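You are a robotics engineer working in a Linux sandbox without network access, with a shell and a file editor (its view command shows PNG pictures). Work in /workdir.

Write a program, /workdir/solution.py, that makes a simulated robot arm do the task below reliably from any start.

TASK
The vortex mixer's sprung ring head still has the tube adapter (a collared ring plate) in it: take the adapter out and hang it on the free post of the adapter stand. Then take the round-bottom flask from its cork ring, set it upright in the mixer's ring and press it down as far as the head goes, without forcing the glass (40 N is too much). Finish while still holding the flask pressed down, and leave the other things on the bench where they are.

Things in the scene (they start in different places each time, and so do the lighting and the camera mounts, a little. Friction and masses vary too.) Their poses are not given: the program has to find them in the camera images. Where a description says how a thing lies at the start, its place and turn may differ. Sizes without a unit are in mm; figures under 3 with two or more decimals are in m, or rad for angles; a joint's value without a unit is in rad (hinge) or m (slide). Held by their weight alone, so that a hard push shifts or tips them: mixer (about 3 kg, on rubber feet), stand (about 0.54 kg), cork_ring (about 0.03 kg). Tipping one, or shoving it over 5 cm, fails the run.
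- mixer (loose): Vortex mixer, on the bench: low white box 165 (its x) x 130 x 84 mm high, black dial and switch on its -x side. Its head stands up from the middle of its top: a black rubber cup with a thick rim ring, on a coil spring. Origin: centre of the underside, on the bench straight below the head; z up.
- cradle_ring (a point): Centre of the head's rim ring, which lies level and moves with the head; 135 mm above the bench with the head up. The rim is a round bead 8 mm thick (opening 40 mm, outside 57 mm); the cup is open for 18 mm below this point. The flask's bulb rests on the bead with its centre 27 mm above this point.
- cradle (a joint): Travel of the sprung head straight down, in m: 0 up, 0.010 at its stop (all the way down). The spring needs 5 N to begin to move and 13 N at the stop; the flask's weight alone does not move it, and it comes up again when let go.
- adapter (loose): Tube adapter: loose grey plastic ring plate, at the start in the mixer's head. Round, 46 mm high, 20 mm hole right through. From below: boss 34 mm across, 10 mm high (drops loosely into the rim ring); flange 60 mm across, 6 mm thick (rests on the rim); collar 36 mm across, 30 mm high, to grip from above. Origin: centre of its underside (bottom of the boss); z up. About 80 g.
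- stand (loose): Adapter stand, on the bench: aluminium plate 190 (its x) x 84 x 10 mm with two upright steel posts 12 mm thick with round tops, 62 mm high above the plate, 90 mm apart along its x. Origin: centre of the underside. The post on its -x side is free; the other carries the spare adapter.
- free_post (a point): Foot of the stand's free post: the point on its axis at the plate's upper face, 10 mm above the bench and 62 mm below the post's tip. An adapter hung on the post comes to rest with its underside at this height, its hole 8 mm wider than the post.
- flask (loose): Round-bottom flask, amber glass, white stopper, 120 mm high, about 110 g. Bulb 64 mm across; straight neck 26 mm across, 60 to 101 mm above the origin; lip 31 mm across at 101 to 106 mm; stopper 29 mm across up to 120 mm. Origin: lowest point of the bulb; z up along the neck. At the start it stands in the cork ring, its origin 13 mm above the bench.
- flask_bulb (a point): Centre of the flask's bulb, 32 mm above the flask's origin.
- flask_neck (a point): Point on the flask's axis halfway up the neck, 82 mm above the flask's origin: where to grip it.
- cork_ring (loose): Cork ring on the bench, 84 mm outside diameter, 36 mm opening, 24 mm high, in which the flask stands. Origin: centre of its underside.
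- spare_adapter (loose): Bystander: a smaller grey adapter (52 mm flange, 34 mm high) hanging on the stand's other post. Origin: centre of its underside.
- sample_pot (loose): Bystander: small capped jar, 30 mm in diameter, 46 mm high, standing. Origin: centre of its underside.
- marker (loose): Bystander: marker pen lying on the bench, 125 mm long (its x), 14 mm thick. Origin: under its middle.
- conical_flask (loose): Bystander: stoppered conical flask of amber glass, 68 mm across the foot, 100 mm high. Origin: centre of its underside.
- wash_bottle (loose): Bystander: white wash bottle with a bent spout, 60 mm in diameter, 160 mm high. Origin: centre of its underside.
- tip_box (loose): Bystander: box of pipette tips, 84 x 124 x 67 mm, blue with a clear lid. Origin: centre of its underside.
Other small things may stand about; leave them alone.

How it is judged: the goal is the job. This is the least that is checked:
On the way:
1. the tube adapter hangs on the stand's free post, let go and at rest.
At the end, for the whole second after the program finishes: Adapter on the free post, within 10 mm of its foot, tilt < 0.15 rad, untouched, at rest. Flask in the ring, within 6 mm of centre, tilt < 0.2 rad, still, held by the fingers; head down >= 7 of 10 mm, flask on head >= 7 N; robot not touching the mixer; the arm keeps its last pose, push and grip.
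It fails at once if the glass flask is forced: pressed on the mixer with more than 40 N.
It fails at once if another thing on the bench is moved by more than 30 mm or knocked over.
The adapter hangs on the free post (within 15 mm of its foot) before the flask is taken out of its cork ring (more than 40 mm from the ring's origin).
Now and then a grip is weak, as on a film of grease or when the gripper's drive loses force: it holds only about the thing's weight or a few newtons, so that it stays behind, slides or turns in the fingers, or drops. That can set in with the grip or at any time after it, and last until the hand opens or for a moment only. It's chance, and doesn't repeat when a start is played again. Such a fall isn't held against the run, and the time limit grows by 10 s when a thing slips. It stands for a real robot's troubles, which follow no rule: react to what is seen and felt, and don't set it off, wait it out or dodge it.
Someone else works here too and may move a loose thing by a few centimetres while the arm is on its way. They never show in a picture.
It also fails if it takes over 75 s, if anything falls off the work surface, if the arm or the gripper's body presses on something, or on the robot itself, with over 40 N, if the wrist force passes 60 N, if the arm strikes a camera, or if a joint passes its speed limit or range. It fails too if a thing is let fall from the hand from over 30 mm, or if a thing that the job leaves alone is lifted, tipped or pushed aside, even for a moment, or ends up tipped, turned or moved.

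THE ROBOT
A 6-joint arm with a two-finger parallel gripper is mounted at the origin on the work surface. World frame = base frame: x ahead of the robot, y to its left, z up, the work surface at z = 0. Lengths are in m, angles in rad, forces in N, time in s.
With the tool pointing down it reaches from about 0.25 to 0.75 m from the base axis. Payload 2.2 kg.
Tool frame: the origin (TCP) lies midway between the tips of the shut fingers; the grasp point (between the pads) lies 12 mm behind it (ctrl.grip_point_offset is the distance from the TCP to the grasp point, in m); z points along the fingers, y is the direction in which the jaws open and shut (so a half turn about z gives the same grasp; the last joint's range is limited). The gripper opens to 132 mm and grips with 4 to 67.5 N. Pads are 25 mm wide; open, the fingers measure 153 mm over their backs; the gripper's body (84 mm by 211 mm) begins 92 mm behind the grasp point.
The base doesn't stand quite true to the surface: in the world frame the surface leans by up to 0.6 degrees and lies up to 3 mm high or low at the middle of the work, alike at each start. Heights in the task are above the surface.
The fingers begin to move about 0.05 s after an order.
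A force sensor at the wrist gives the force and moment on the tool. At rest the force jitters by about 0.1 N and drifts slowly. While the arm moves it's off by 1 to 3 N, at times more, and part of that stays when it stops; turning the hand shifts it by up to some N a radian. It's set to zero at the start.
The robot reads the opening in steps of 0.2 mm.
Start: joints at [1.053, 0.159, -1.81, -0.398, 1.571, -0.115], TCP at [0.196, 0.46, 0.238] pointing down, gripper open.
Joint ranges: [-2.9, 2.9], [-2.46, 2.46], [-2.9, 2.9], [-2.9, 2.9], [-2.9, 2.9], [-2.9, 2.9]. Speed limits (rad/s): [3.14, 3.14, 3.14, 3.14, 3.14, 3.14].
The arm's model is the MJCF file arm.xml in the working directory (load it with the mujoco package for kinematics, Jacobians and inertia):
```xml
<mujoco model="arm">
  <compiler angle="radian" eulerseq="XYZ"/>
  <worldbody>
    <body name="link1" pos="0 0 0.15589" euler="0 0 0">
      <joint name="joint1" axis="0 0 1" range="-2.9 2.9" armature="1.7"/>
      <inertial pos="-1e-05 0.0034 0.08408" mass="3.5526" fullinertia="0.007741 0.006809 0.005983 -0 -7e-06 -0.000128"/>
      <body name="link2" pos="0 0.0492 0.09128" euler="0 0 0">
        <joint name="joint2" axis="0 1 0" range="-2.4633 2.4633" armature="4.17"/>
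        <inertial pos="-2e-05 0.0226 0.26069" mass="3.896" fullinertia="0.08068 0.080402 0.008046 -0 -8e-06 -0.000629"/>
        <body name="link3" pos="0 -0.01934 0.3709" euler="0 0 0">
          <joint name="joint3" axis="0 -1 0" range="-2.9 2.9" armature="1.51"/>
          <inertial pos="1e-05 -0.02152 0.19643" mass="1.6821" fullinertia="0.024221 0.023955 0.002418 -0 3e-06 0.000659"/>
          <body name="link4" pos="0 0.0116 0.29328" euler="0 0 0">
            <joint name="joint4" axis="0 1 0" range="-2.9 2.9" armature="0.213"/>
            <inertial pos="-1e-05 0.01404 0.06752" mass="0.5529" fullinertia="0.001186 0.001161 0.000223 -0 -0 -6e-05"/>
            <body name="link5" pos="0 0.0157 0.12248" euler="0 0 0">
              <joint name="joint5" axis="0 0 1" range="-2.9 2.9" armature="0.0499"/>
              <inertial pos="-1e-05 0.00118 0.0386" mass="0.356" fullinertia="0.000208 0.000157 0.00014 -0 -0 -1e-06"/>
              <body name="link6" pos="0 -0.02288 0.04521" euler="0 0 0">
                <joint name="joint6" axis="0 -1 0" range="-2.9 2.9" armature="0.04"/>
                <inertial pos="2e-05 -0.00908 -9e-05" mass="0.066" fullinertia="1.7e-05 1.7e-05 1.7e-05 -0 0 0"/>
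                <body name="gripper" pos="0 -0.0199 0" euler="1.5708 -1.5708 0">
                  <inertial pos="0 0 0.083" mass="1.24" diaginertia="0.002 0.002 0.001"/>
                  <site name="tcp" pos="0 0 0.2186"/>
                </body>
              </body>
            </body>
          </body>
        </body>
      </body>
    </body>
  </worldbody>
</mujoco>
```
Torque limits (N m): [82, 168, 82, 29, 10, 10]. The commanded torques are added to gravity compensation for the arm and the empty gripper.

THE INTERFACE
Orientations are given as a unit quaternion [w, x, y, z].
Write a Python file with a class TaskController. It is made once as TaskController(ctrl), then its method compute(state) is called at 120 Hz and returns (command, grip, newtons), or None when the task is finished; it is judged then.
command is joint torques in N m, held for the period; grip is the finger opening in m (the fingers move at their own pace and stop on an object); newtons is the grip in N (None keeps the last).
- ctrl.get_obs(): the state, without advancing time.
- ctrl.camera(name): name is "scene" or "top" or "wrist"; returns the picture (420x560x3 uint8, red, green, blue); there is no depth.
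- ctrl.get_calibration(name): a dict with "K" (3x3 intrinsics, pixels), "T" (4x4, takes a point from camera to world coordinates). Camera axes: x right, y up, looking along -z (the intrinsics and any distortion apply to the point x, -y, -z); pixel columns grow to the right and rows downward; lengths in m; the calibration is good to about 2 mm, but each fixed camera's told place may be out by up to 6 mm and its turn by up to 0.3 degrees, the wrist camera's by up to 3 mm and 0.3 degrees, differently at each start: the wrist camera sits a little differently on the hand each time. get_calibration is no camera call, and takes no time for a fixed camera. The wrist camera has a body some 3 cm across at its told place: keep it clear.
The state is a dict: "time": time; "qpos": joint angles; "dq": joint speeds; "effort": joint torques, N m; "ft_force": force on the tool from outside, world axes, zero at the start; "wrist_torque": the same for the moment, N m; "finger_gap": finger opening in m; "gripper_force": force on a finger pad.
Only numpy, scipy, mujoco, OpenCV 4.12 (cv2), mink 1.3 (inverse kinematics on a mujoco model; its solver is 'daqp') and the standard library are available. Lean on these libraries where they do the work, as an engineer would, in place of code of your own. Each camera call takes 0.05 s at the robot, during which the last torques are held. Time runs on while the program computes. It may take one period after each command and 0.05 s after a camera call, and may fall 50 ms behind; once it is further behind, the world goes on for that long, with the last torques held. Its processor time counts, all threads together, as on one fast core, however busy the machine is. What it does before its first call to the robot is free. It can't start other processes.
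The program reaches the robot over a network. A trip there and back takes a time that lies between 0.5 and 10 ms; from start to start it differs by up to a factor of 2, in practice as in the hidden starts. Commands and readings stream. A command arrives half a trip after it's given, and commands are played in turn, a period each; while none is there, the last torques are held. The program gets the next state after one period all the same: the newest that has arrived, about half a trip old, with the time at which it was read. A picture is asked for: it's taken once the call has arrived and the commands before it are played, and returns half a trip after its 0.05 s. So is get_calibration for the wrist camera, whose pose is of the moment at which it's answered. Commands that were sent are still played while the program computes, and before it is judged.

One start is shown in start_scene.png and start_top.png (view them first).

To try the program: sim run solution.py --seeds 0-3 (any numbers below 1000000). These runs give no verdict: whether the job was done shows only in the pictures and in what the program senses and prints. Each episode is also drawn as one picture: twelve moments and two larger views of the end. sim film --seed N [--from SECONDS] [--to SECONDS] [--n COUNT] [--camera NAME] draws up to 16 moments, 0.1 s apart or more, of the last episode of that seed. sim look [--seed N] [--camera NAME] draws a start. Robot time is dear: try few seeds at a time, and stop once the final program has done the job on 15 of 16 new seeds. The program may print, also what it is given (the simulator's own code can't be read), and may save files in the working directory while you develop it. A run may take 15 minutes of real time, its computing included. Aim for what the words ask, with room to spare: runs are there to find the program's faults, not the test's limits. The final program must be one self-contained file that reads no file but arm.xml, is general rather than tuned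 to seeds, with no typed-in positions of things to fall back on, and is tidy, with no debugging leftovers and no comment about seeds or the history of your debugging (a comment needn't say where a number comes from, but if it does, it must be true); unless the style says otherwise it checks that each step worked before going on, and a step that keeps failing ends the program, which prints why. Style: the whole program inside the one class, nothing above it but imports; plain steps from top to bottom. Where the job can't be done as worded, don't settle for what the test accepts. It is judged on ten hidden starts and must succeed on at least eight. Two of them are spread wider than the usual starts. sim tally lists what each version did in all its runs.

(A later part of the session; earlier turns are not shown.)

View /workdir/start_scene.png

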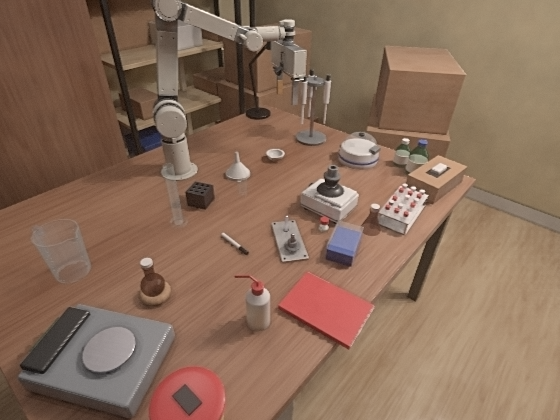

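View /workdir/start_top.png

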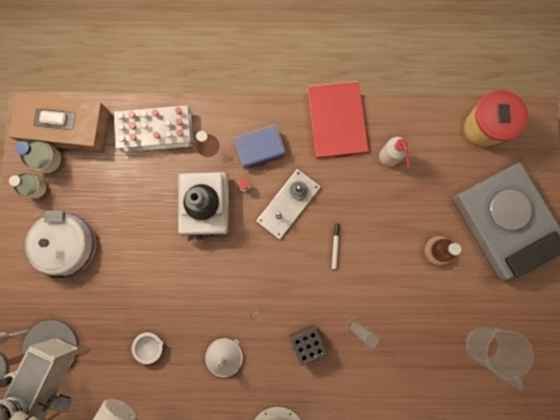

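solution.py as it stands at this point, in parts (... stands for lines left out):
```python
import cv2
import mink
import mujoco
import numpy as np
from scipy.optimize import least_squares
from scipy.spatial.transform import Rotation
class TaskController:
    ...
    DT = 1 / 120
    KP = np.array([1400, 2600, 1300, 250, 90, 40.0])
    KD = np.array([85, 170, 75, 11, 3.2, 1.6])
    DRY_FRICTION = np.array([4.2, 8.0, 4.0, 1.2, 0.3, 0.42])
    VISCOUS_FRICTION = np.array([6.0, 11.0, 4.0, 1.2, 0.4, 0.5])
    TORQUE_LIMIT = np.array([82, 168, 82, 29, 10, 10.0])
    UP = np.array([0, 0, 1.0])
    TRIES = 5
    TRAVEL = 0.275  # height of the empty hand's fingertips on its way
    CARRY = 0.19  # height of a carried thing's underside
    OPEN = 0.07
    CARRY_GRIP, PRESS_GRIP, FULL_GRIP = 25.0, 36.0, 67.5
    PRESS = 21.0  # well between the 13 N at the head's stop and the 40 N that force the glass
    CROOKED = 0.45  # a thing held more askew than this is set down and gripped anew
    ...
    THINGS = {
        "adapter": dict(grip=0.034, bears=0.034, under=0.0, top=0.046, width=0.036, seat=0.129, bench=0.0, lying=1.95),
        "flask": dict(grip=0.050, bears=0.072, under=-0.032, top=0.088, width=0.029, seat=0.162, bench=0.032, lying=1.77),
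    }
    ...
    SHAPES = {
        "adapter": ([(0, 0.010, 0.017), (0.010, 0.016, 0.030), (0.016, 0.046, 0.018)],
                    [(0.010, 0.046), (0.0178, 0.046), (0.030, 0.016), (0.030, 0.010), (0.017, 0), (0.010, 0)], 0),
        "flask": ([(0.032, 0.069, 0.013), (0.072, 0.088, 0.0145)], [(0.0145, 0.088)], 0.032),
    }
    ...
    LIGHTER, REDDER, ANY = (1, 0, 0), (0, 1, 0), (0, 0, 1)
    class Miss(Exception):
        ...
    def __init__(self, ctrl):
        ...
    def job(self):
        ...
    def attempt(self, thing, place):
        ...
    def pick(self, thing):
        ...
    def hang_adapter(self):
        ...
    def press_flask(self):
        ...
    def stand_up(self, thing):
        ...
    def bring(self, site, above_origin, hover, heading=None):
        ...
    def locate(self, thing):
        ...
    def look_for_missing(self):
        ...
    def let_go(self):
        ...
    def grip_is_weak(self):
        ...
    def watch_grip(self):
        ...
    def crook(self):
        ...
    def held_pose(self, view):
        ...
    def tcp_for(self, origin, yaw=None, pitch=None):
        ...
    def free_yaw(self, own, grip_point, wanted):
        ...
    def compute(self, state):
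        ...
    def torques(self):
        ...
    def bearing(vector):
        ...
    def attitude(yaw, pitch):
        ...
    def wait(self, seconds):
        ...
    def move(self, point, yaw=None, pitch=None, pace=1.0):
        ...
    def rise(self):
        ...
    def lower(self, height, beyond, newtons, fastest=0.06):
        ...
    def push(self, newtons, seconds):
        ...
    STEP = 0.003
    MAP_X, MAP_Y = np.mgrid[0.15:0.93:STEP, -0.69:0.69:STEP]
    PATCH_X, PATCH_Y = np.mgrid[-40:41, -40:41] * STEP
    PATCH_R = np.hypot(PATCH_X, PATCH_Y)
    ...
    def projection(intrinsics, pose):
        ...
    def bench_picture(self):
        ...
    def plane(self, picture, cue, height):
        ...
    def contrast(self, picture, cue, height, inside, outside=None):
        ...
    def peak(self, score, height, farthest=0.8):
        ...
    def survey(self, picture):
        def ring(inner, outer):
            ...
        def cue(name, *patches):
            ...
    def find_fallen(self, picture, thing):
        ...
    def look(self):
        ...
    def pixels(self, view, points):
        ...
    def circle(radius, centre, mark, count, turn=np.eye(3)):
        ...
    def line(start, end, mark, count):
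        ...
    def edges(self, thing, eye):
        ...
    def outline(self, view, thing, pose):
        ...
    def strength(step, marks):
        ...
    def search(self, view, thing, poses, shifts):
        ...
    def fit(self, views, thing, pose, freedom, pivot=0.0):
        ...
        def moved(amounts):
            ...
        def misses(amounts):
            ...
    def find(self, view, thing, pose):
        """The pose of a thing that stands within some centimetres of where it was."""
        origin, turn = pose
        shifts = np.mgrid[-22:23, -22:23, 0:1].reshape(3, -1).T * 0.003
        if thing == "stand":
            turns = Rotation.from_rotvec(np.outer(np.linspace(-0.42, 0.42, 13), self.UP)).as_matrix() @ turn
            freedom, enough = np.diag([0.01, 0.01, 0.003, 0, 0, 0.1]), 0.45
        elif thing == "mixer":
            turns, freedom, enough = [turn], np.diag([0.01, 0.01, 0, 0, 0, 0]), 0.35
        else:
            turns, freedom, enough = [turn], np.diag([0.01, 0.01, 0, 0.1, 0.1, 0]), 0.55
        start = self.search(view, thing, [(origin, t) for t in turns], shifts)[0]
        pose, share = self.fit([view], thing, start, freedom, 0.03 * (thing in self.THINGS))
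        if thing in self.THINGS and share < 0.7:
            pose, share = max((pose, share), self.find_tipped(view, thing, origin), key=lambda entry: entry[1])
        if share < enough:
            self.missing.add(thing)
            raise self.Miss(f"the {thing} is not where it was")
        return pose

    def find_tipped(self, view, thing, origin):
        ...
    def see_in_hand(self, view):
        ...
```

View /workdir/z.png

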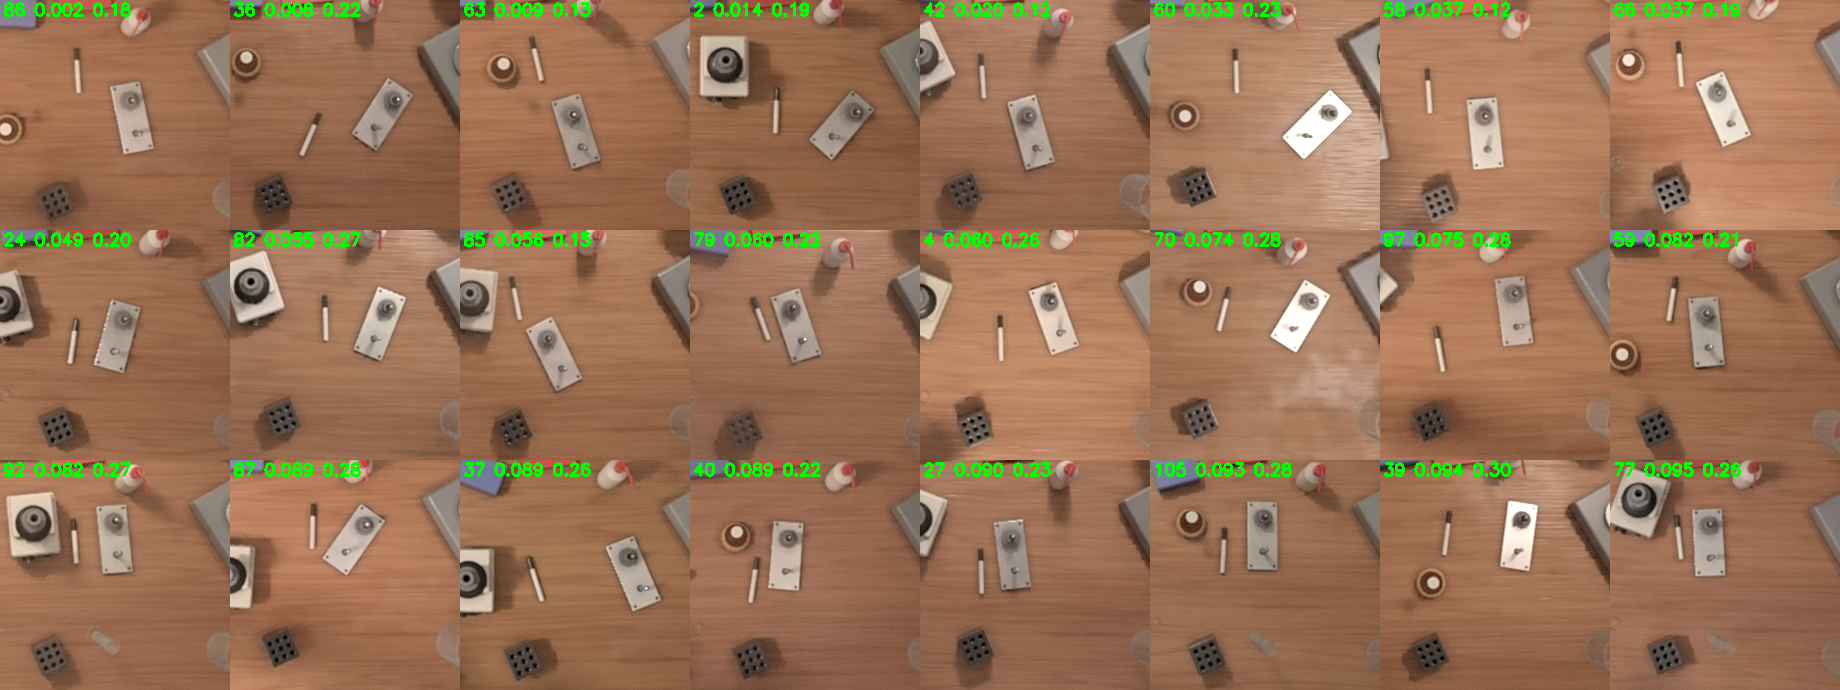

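```bash
cd /workdir; sed -i 's/0.1, 0.1, 0\]), 0.55/0.1, 0.1, 0]), 0.25/' solution.py; OMP_NUM_THREADS=1 python offline.py
```

View /workdir/z.png

```text
run 0
  adapter 1 [0.4331 0.3675 0.129 ] [0.0095 0.0029] [0.84] 0.04
  adapter 2 [0.4341 0.3702 0.129 ] [0.0045 0.0087] [0.83] 0.04
  adapter 3 [0.4338 0.3688 0.129 ] [-0.0207  0.0013] [0.77] 0.05
  tri [0.4355 0.3685 0.1639 0.0013 0.0019] [0.0002] joint [0.4355 0.3683 0.1288] [-0.0021  0.0057] 0.79375
   inhand0 [-0.0003  0.0001  0.0225] 0.003050084398431646
   inhand 4 [-0.0006  0.0002  0.0252] -0.029 [0.56, 0.53] 0.06
   inhand 5 [-0.0008  0.0001  0.0249] -0.026 [0.6, 0.6] 0.06
   inhand 6 [-0.0016 -0.      0.0255] -0.009 [0.6, 0.6] 0.06   stand [0.5717 0.0234 0.0067] [0.7] 0.36
   inhand 7 [-0.0011  0.0001  0.0253] -0.025 [0.59, 0.55] 0.05   stand [0.5725 0.0233 0.0072] [0.68] 0.36
  hung [-0.     -0.0002  0.    ] [-0.0291  0.0159] [0.55, 0.45, 0.47, 0.43, 0.48]
  flask 9 [ 0.4115 -0.2886  0.045 ] [ 0.0056 -0.0024] [1.0] 0.03
  flask 10 [ 0.4111 -0.2885  0.045 ] [ 0.0089 -0.0061] [0.89] 0.03
  tri [ 0.4117 -0.2888  0.0953] [0.0002] joint [ 0.4112 -0.2885  0.0442] [ 0.0069 -0.0032] 0.9574468085106383
   inhand0 [-0.0009  0.      0.0395] 0.007995268738496446
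   inhand 11 [-0.0015  0.0001  0.0402] 0.005 [0.78, 0.78] 0.04
   inhand 12 [-0.0015  0.0001  0.0403] 0.004 [0.78, 0.78] 0.05
   inhand 13 [-0.0014  0.0001  0.0399] 0.008 [0.74, 0.71] 0.05   mixer [ 0.4344  0.3688 -0.0002] [0.95] 0.02
   inhand 14 [-0.0016 -0.      0.0403] 0.007 [0.72, 0.72] 0.05   mixer [ 0.4352  0.3688 -0.0002] [0.67] 0.03
   inhand 15 [-0.0025  0.0002  0.0399] 0.019 [0.65, 0.65] 0.05   mixer [ 0.4355  0.3689 -0.0002] [0.7] 0.02 bulb [-0.0002 -0.0006  0.1519]
run 1
  adapter 1 [0.4393 0.3862 0.129 ] [0.0206 0.0084] [0.88] 0.04
  adapter 2 [0.4396 0.3859 0.129 ] [0.0182 0.0051] [0.82] 0.04
  adapter 3 [0.44  0.386 0.129] [-0.0153 -0.0017] [0.74] 0.04
  tri [ 0.4399  0.3861  0.1652 -0.0003 -0.    ] [0.] joint [0.4395 0.3859 0.1308] [0.0076 0.0058] 0.775
   inhand0 [-0.0006  0.0002  0.0227] 0.009927948742454461
   inhand 4 [-0.0002  0.0004  0.0225] -0.003 [0.66, 0.66] 0.06
   inhand 5 [-0.0002  0.0004  0.0223] -0.003 [0.69, 0.69] 0.06
   inhand 6 [-0.0014 -0.0003  0.0243] 0.007 [0.57, 0.57] 0.07   stand [ 0.4573 -0.0397  0.0125] [0.77] 0.30
   inhand 7 [-0.0008 -0.0001  0.025 ] -0.008 [0.58, 0.58] 0.06   stand [ 0.4575 -0.04    0.0102] [0.7] 0.28
  hung [-0.0006  0.0001  0.    ] [0.0003 0.0095] [0.75]
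  flask 9 [ 0.4734 -0.3959  0.045 ] [ 0.0069 -0.0021] [1.0] 0.02
  flask 10 [ 0.473  -0.3956  0.045 ] [ 0.0181 -0.0218] [0.77] 0.03
  tri [ 0.4736 -0.3961  0.093 ] [0.0002] joint [ 0.4731 -0.3956  0.0439] [ 0.0088 -0.0047] 0.900709219858156
   inhand0 [-0.0011  0.0001  0.0387] 0.010122452229810777
   inhand 11 [-0.0013  0.0003  0.0385] 0.006 [0.74, 0.75] 0.04
   inhand 12 [-0.0013  0.0002  0.0384] 0.008 [0.69, 0.69] 0.04
   inhand 13 [-0.0014  0.0003  0.0386] 0.007 [0.75, 0.75] 0.03   mixer [0.4385 0.3857 0.0018] [0.94] 0.02
   inhand 14 [-0.0011  0.0003  0.0388] 0.002 [0.71, 0.71] 0.03   mixer [0.4393 0.3858 0.0018] [0.73] 0.02
   inhand 15 [-0.0027  0.0003  0.0386] 0.024 [0.72, 0.7] 0.03   mixer [0.4396 0.3858 0.0018] [0.73] 0.02 bulb [-0.0004 -0.0008  0.1508]
run 2
  adapter 1 [ 0.5842 -0.0403  0.129 ] [0.0076 0.0097] [0.79] 0.03
  adapter 2 [ 0.5826 -0.0377  0.129 ] [0.0121 0.0126] [0.82] 0.03
  adapter 3 [ 0.5844 -0.0394  0.129 ] [-0.0213  0.0139] [0.7] 0.03
  tri [ 0.5853 -0.0378  0.1618  0.002  -0.0012] [0.0001] joint [ 0.5852 -0.0381  0.1267] [0.003  0.0124] 0.803125
   inhand0 [-0.0001  0.0004  0.0224] 0.0026522599169875923
   inhand 4 [0.0004 0.0001 0.0236] -0.029 [0.59, 0.6] 0.04
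   inhand 5 [0.0001 0.0002 0.0235] -0.024 [0.64, 0.64] 0.04
   inhand 6 [-0.0021 -0.0004  0.0249] 0.007 [0.49, 0.49] 0.04   stand [ 0.398  -0.3417  0.0106] [0.82] 0.33
   inhand 7 [-0.0011 -0.0006  0.0251] -0.025 [0.52, 0.51] 0.04   stand [ 0.3981 -0.3414  0.0096] [0.72] 0.34
  hung [-0.0008  0.0004 -0.0061] [0.0125 0.03  ] [0.52, 0.66, 0.38, 0.47, 0.44]
  flask 9 [0.5565 0.375  0.045 ] [0.0039 0.0025] [1.0] 0.02
  flask 10 [0.5559 0.375  0.045 ] [0.0178 0.0075] [0.82] 0.02
  tri [0.5567 0.3752 0.0944] [0.0002] joint [0.556  0.3749 0.0433] [0.0079 0.0046] 0.8226950354609929
   inhand0 [-0.001  -0.0003  0.0392] 0.00949185768272696
   inhand 11 [-0.0013 -0.0007  0.0399] 0.003 [0.82, 0.82] 0.03
   inhand 12 [-0.0014 -0.0007  0.04  ] 0.003 [0.81, 0.81] 0.03
   inhand 13 [-0.0015 -0.0007  0.0401] 0.003 [0.78, 0.78] 0.03   mixer [ 0.5845 -0.0381 -0.0023] [0.95] 0.02
   inhand 14 [-0.0016 -0.0007  0.0404] 0.004 [0.78, 0.78] 0.03   mixer [ 0.5851 -0.038  -0.0023] [0.69] 0.02
   inhand 15 [-0.0028 -0.0005  0.0402] 0.019 [0.69, 0.69] 0.03   mixer [ 0.5852 -0.0379 -0.0023] [0.7] 0.02 bulb [-0.0009  0.0003  0.1513]
run 3
  adapter 1 [ 0.457  -0.1667  0.129 ] [0.005  0.0116] [0.84] 0.03
  adapter 2 [ 0.4546 -0.1691  0.129 ] [0.0025 0.006 ] [0.83] 0.03
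  adapter 3 [ 0.4571 -0.1688  0.129 ] [-0.0116  0.0168] [0.8] 0.03
  tri [ 0.4544 -0.166   0.1619 -0.0026 -0.0012] [0.] joint [ 0.4545 -0.1664  0.1277] [-0.0017  0.0108] 0.825
   inhand0 [0.     0.0003 0.0219] -0.004839952927212807
   inhand 4 [0.0003 0.0002 0.0227] -0.016 [0.59, 0.58] 0.04
   inhand 5 [-0.0001  0.0002  0.0219] -0.002 [0.5, 0.49] 0.04
   inhand 6 [-0.0014  0.      0.0214] 0.037 [0.54, 0.57] 0.04   stand [0.4982 0.3383 0.01  ] [0.72] 0.25
   inhand 7 [-0.0016  0.0002  0.0217] 0.041 [0.55, 0.55] 0.03   stand [0.4973 0.3386 0.0084] [0.64] 0.25
  hung [ 0.001  -0.0001 -0.0022] [-0.0223  0.0143] [0.62, 0.68, 0.62, 0.36, 0.51]
  flask 9 [0.6571 0.0287 0.045 ] [0.0065 0.0005] [0.92] 0.03
  flask 10 [0.6569 0.0289 0.045 ] [ 0.0259 -0.0016] [0.73] 0.03
  tri [0.6574 0.0288 0.0924] [0.0001] joint [0.6569 0.0288 0.0415] [0.008  0.0002] 0.900709219858156
   inhand0 [-0.0009  0.0001  0.0371] 0.008369799101258004
   inhand 11 [-0.0012 -0.0002  0.0368] 0.009 [0.74, 0.74] 0.05
   inhand 12 [-0.0013 -0.0001  0.037 ] 0.008 [0.69, 0.69] 0.05
   inhand 13 [-0.0013 -0.0003  0.037 ] 0.007 [0.66, 0.49] 0.04   mixer [ 0.4528 -0.1669 -0.0013] [1.0] 0.03
   inhand 14 [-0.0014 -0.0004  0.0374] 0.003 [0.66, 0.62] 0.04   mixer [ 0.4534 -0.1672 -0.0013] [0.92] 0.03
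   inhand 15 [-0.003  -0.0005  0.0378] 0.023 [0.47, 0.47] 0.05   mixer [ 0.4535 -0.1673 -0.0013] [0.73] 0.02 bulb [-0.0009  0.0009  0.1503]
run 4
  adapter 1 [0.5754 0.0782 0.129 ] [0.0207 0.0056] [0.86] 0.04
  adapter 2 [0.5759 0.0778 0.129 ] [-0.0005 -0.0095] [0.78] 0.04
  adapter 3 [0.5766 0.0776 0.1262] [-0.0218 -0.0037] [0.67, 0.73, 0.73, 0.71, 0.69] 1.53
  tri [ 0.5754  0.078   0.1609 -0.0007 -0.0004] [0.0003] joint [0.5754 0.0781 0.1263] [-0.0017 -0.0013] 0.7570093457943925
   inhand0 [-0.0001 -0.0002  0.0215] -0.0014733588550221088
   inhand 4 [-0.0001 -0.0001  0.0221] -0.002 [0.55, 0.55] 0.05
   inhand 5 [-0.    -0.     0.022] -0.005 [0.5, 0.49] 0.06
   inhand 6 [-0.001  -0.0002  0.0215] 0.013 [0.45, 0.45] 0.05   stand [ 0.4983 -0.3124  0.0037] [0.71] 0.40
   inhand 7 [-0.0008 -0.0002  0.0238] -0.010 [0.45, 0.51] 0.06   stand [ 0.4994 -0.3126  0.0045] [0.73] 0.42
  hung [-0.0004  0.0002  0.    ] [-0.0356  0.0008] [0.66, 0.6, 0.45, 0.37, 0.48]
  flask 9 [0.5047 0.2576 0.045 ] [ 0.0074 -0.0002] [0.99] 0.04
  flask 10 [0.5049 0.2573 0.045 ] [0.0265 0.0043] [0.83] 0.03
  tri [0.5052 0.2574 0.0916] [0.0003] joint [0.5046 0.2573 0.0415] [0.0092 0.0011] 0.9290780141843972
   inhand0 [-0.001  -0.0002  0.0356] 0.0090943864252258
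   inhand 11 [-0.0012 -0.0003  0.0342] 0.011 [0.68, 0.56] 0.04
   inhand 12 [-0.001  -0.0004  0.0331] 0.012 [0.68, 0.68] 0.03
   inhand 13 [-0.0013 -0.0003  0.0355] 0.004 [0.69, 0.69] 0.04   mixer [ 0.5738  0.0779 -0.0027] [1.0] 0.03
   inhand 14 [-0.0013 -0.0005  0.0366] -0.000 [0.69, 0.69] 0.03   mixer [ 0.5747  0.0774 -0.0027] [0.8] 0.03
   inhand 15 [-0.0026 -0.0005  0.0369] 0.017 [0.62, 0.62] 0.05   mixer [ 0.575   0.0774 -0.0027] [0.7] 0.04 bulb [-0.001   0.0003  0.1497]
run 5
  adapter 1 [ 0.5309 -0.3391  0.129 ] [0.0115 0.0042] [0.75] 0.04
  adapter 2 [ 0.5302 -0.3382  0.129 ] [-0.0049 -0.0022] [0.73] 0.05
  adapter 3 [ 0.5305 -0.339   0.129 ] [-0.0168  0.0128] [0.7] 0.05
  tri [ 0.5309 -0.3379  0.1649 -0.0001 -0.0011] [0.0002] joint [ 0.5311 -0.338   0.1294] [-0.009   0.0069] 0.703125
   inhand0 [ 0.     -0.0005  0.0229] -0.011058477023890229
   inhand 4 [0.0004 0.0002 0.0236] -0.028 [0.52, 0.55] 0.06
   inhand 5 [0.0005 0.0003 0.0236] -0.032 [0.52, 0.52] 0.07
   inhand 6 [-0.0016 -0.0002  0.0258] -0.006 [0.55, 0.55] 0.06   stand [0.5453 0.2316 0.0099] [0.71] 0.48
   inhand 7 [-0.0016 -0.0002  0.026 ] -0.009 [0.47, 0.45] 0.06   stand [0.5466 0.2317 0.0101] [0.71] 0.43
  hung [-0.0019  0.0002 -0.0045] [-0.0389 -0.0048] [0.6, 0.5, 0.61, 0.57, 0.44]
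  flask 9 [0.6452 0.0905 0.045 ] [ 0.0068 -0.0021] [1.0] 0.06
  flask 10 [0.6447 0.0903 0.045 ] [ 0.0097 -0.001 ] [0.85] 0.05
  tri [0.6455 0.0903 0.0961] [0.0001] joint [0.645  0.0905 0.0452] [ 0.0084 -0.002 ] 0.9219858156028369
   inhand0 [-0.0011 -0.0004  0.0408] 0.008429749978311453
   inhand 11 [-0.0014 -0.0002  0.0416] 0.006 [0.76, 0.76] 0.07
   inhand 12 [-0.0015 -0.0003  0.0415] 0.005 [0.69, 0.69] 0.07
   inhand 13 [-0.0017 -0.0002  0.0425] -0.001 [0.78, 0.78] 0.06   mixer [ 0.5298 -0.338   0.0004] [1.0] 0.03
   inhand 14 [-0.0015 -0.0004  0.043 ] -0.006 [0.66, 0.66] 0.06   mixer [ 0.5302 -0.3386  0.0004] [0.81] 0.03
   inhand 15 [-0.0023 -0.0005  0.0427] 0.015 [0.72, 0.74] 0.05   mixer [ 0.5304 -0.339   0.0004] [0.7] 0.02 bulb [-0.0002  0.0008  0.1486]
run 6
  adapter 1 [ 0.5248 -0.3437  0.129 ] [0.0213 0.0031] [0.89] 0.06
  adapter 2 [ 0.5256 -0.3437  0.129 ] [ 0.023 -0.   ] [0.85] 0.05
  adapter 3 [ 0.5255 -0.3442  0.129 ] [0.0052 0.0177] [0.85] 0.05
  tri [ 0.5259 -0.3442  0.1633  0.0003  0.0005] [0.0002] joint [ 0.5253 -0.3443  0.1287] [0.0157 0.0074] 0.846875
   inhand0 [-0.0006  0.0006  0.0219] 0.009511477738811936
   inhand 4 [0.0003 0.0007 0.0225] -0.016 [0.62, 0.62] 0.06
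   inhand 5 [-0.0005  0.0004  0.0215] 0.006 [0.6, 0.62] 0.06
   inhand 6 [-0.0012  0.0004  0.0241] 0.006 [0.58, 0.59] 0.06   stand [ 0.567  -0.0162  0.0095] [0.72] 0.43
   inhand 7 [-0.0009  0.      0.0232] 0.009 [0.62, 0.62] 0.06   stand [ 0.5681 -0.0157  0.0075] [0.68] 0.47
  hung [-0.0024 -0.0007 -0.0015] [ 0.0153 -0.0042] [0.61, 0.4, 0.48, 0.4, 0.66]
  flask 9 [0.5286 0.3436 0.045 ] [0.0098 0.0032] [1.0] 0.04
  flask 10 [0.5283 0.3432 0.045 ] [0.0318 0.0095] [0.8] 0.04
  tri [0.5292 0.3436 0.0929] [0.0002] joint [0.5285 0.3434 0.0447] [0.012  0.0034] 0.8936170212765957
   inhand0 [-0.0014 -0.0004  0.0398] 0.012259160100980092
   inhand 11 [-0.0017 -0.0004  0.0408] 0.007 [0.76, 0.76] 0.05
   inhand 12 [-0.0016 -0.0004  0.0408] 0.005 [0.72, 0.72] 0.05
   inhand 13 [-0.0018 -0.0005  0.0408] 0.006 [0.71, 0.71] 0.05   mixer [ 0.5245 -0.3439 -0.0003] [1.0] 0.03
   inhand 14 [-0.0017 -0.0006  0.041 ] 0.005 [0.65, 0.65] 0.05   mixer [ 0.5251 -0.3447 -0.0003] [0.8] 0.03
   inhand 15 [-0.0031 -0.0007  0.0408] 0.025 [0.64, 0.64] 0.04   mixer [ 0.5252 -0.3448 -0.0003] [0.69] 0.03 bulb [-0.0007  0.0008  0.1506]
```

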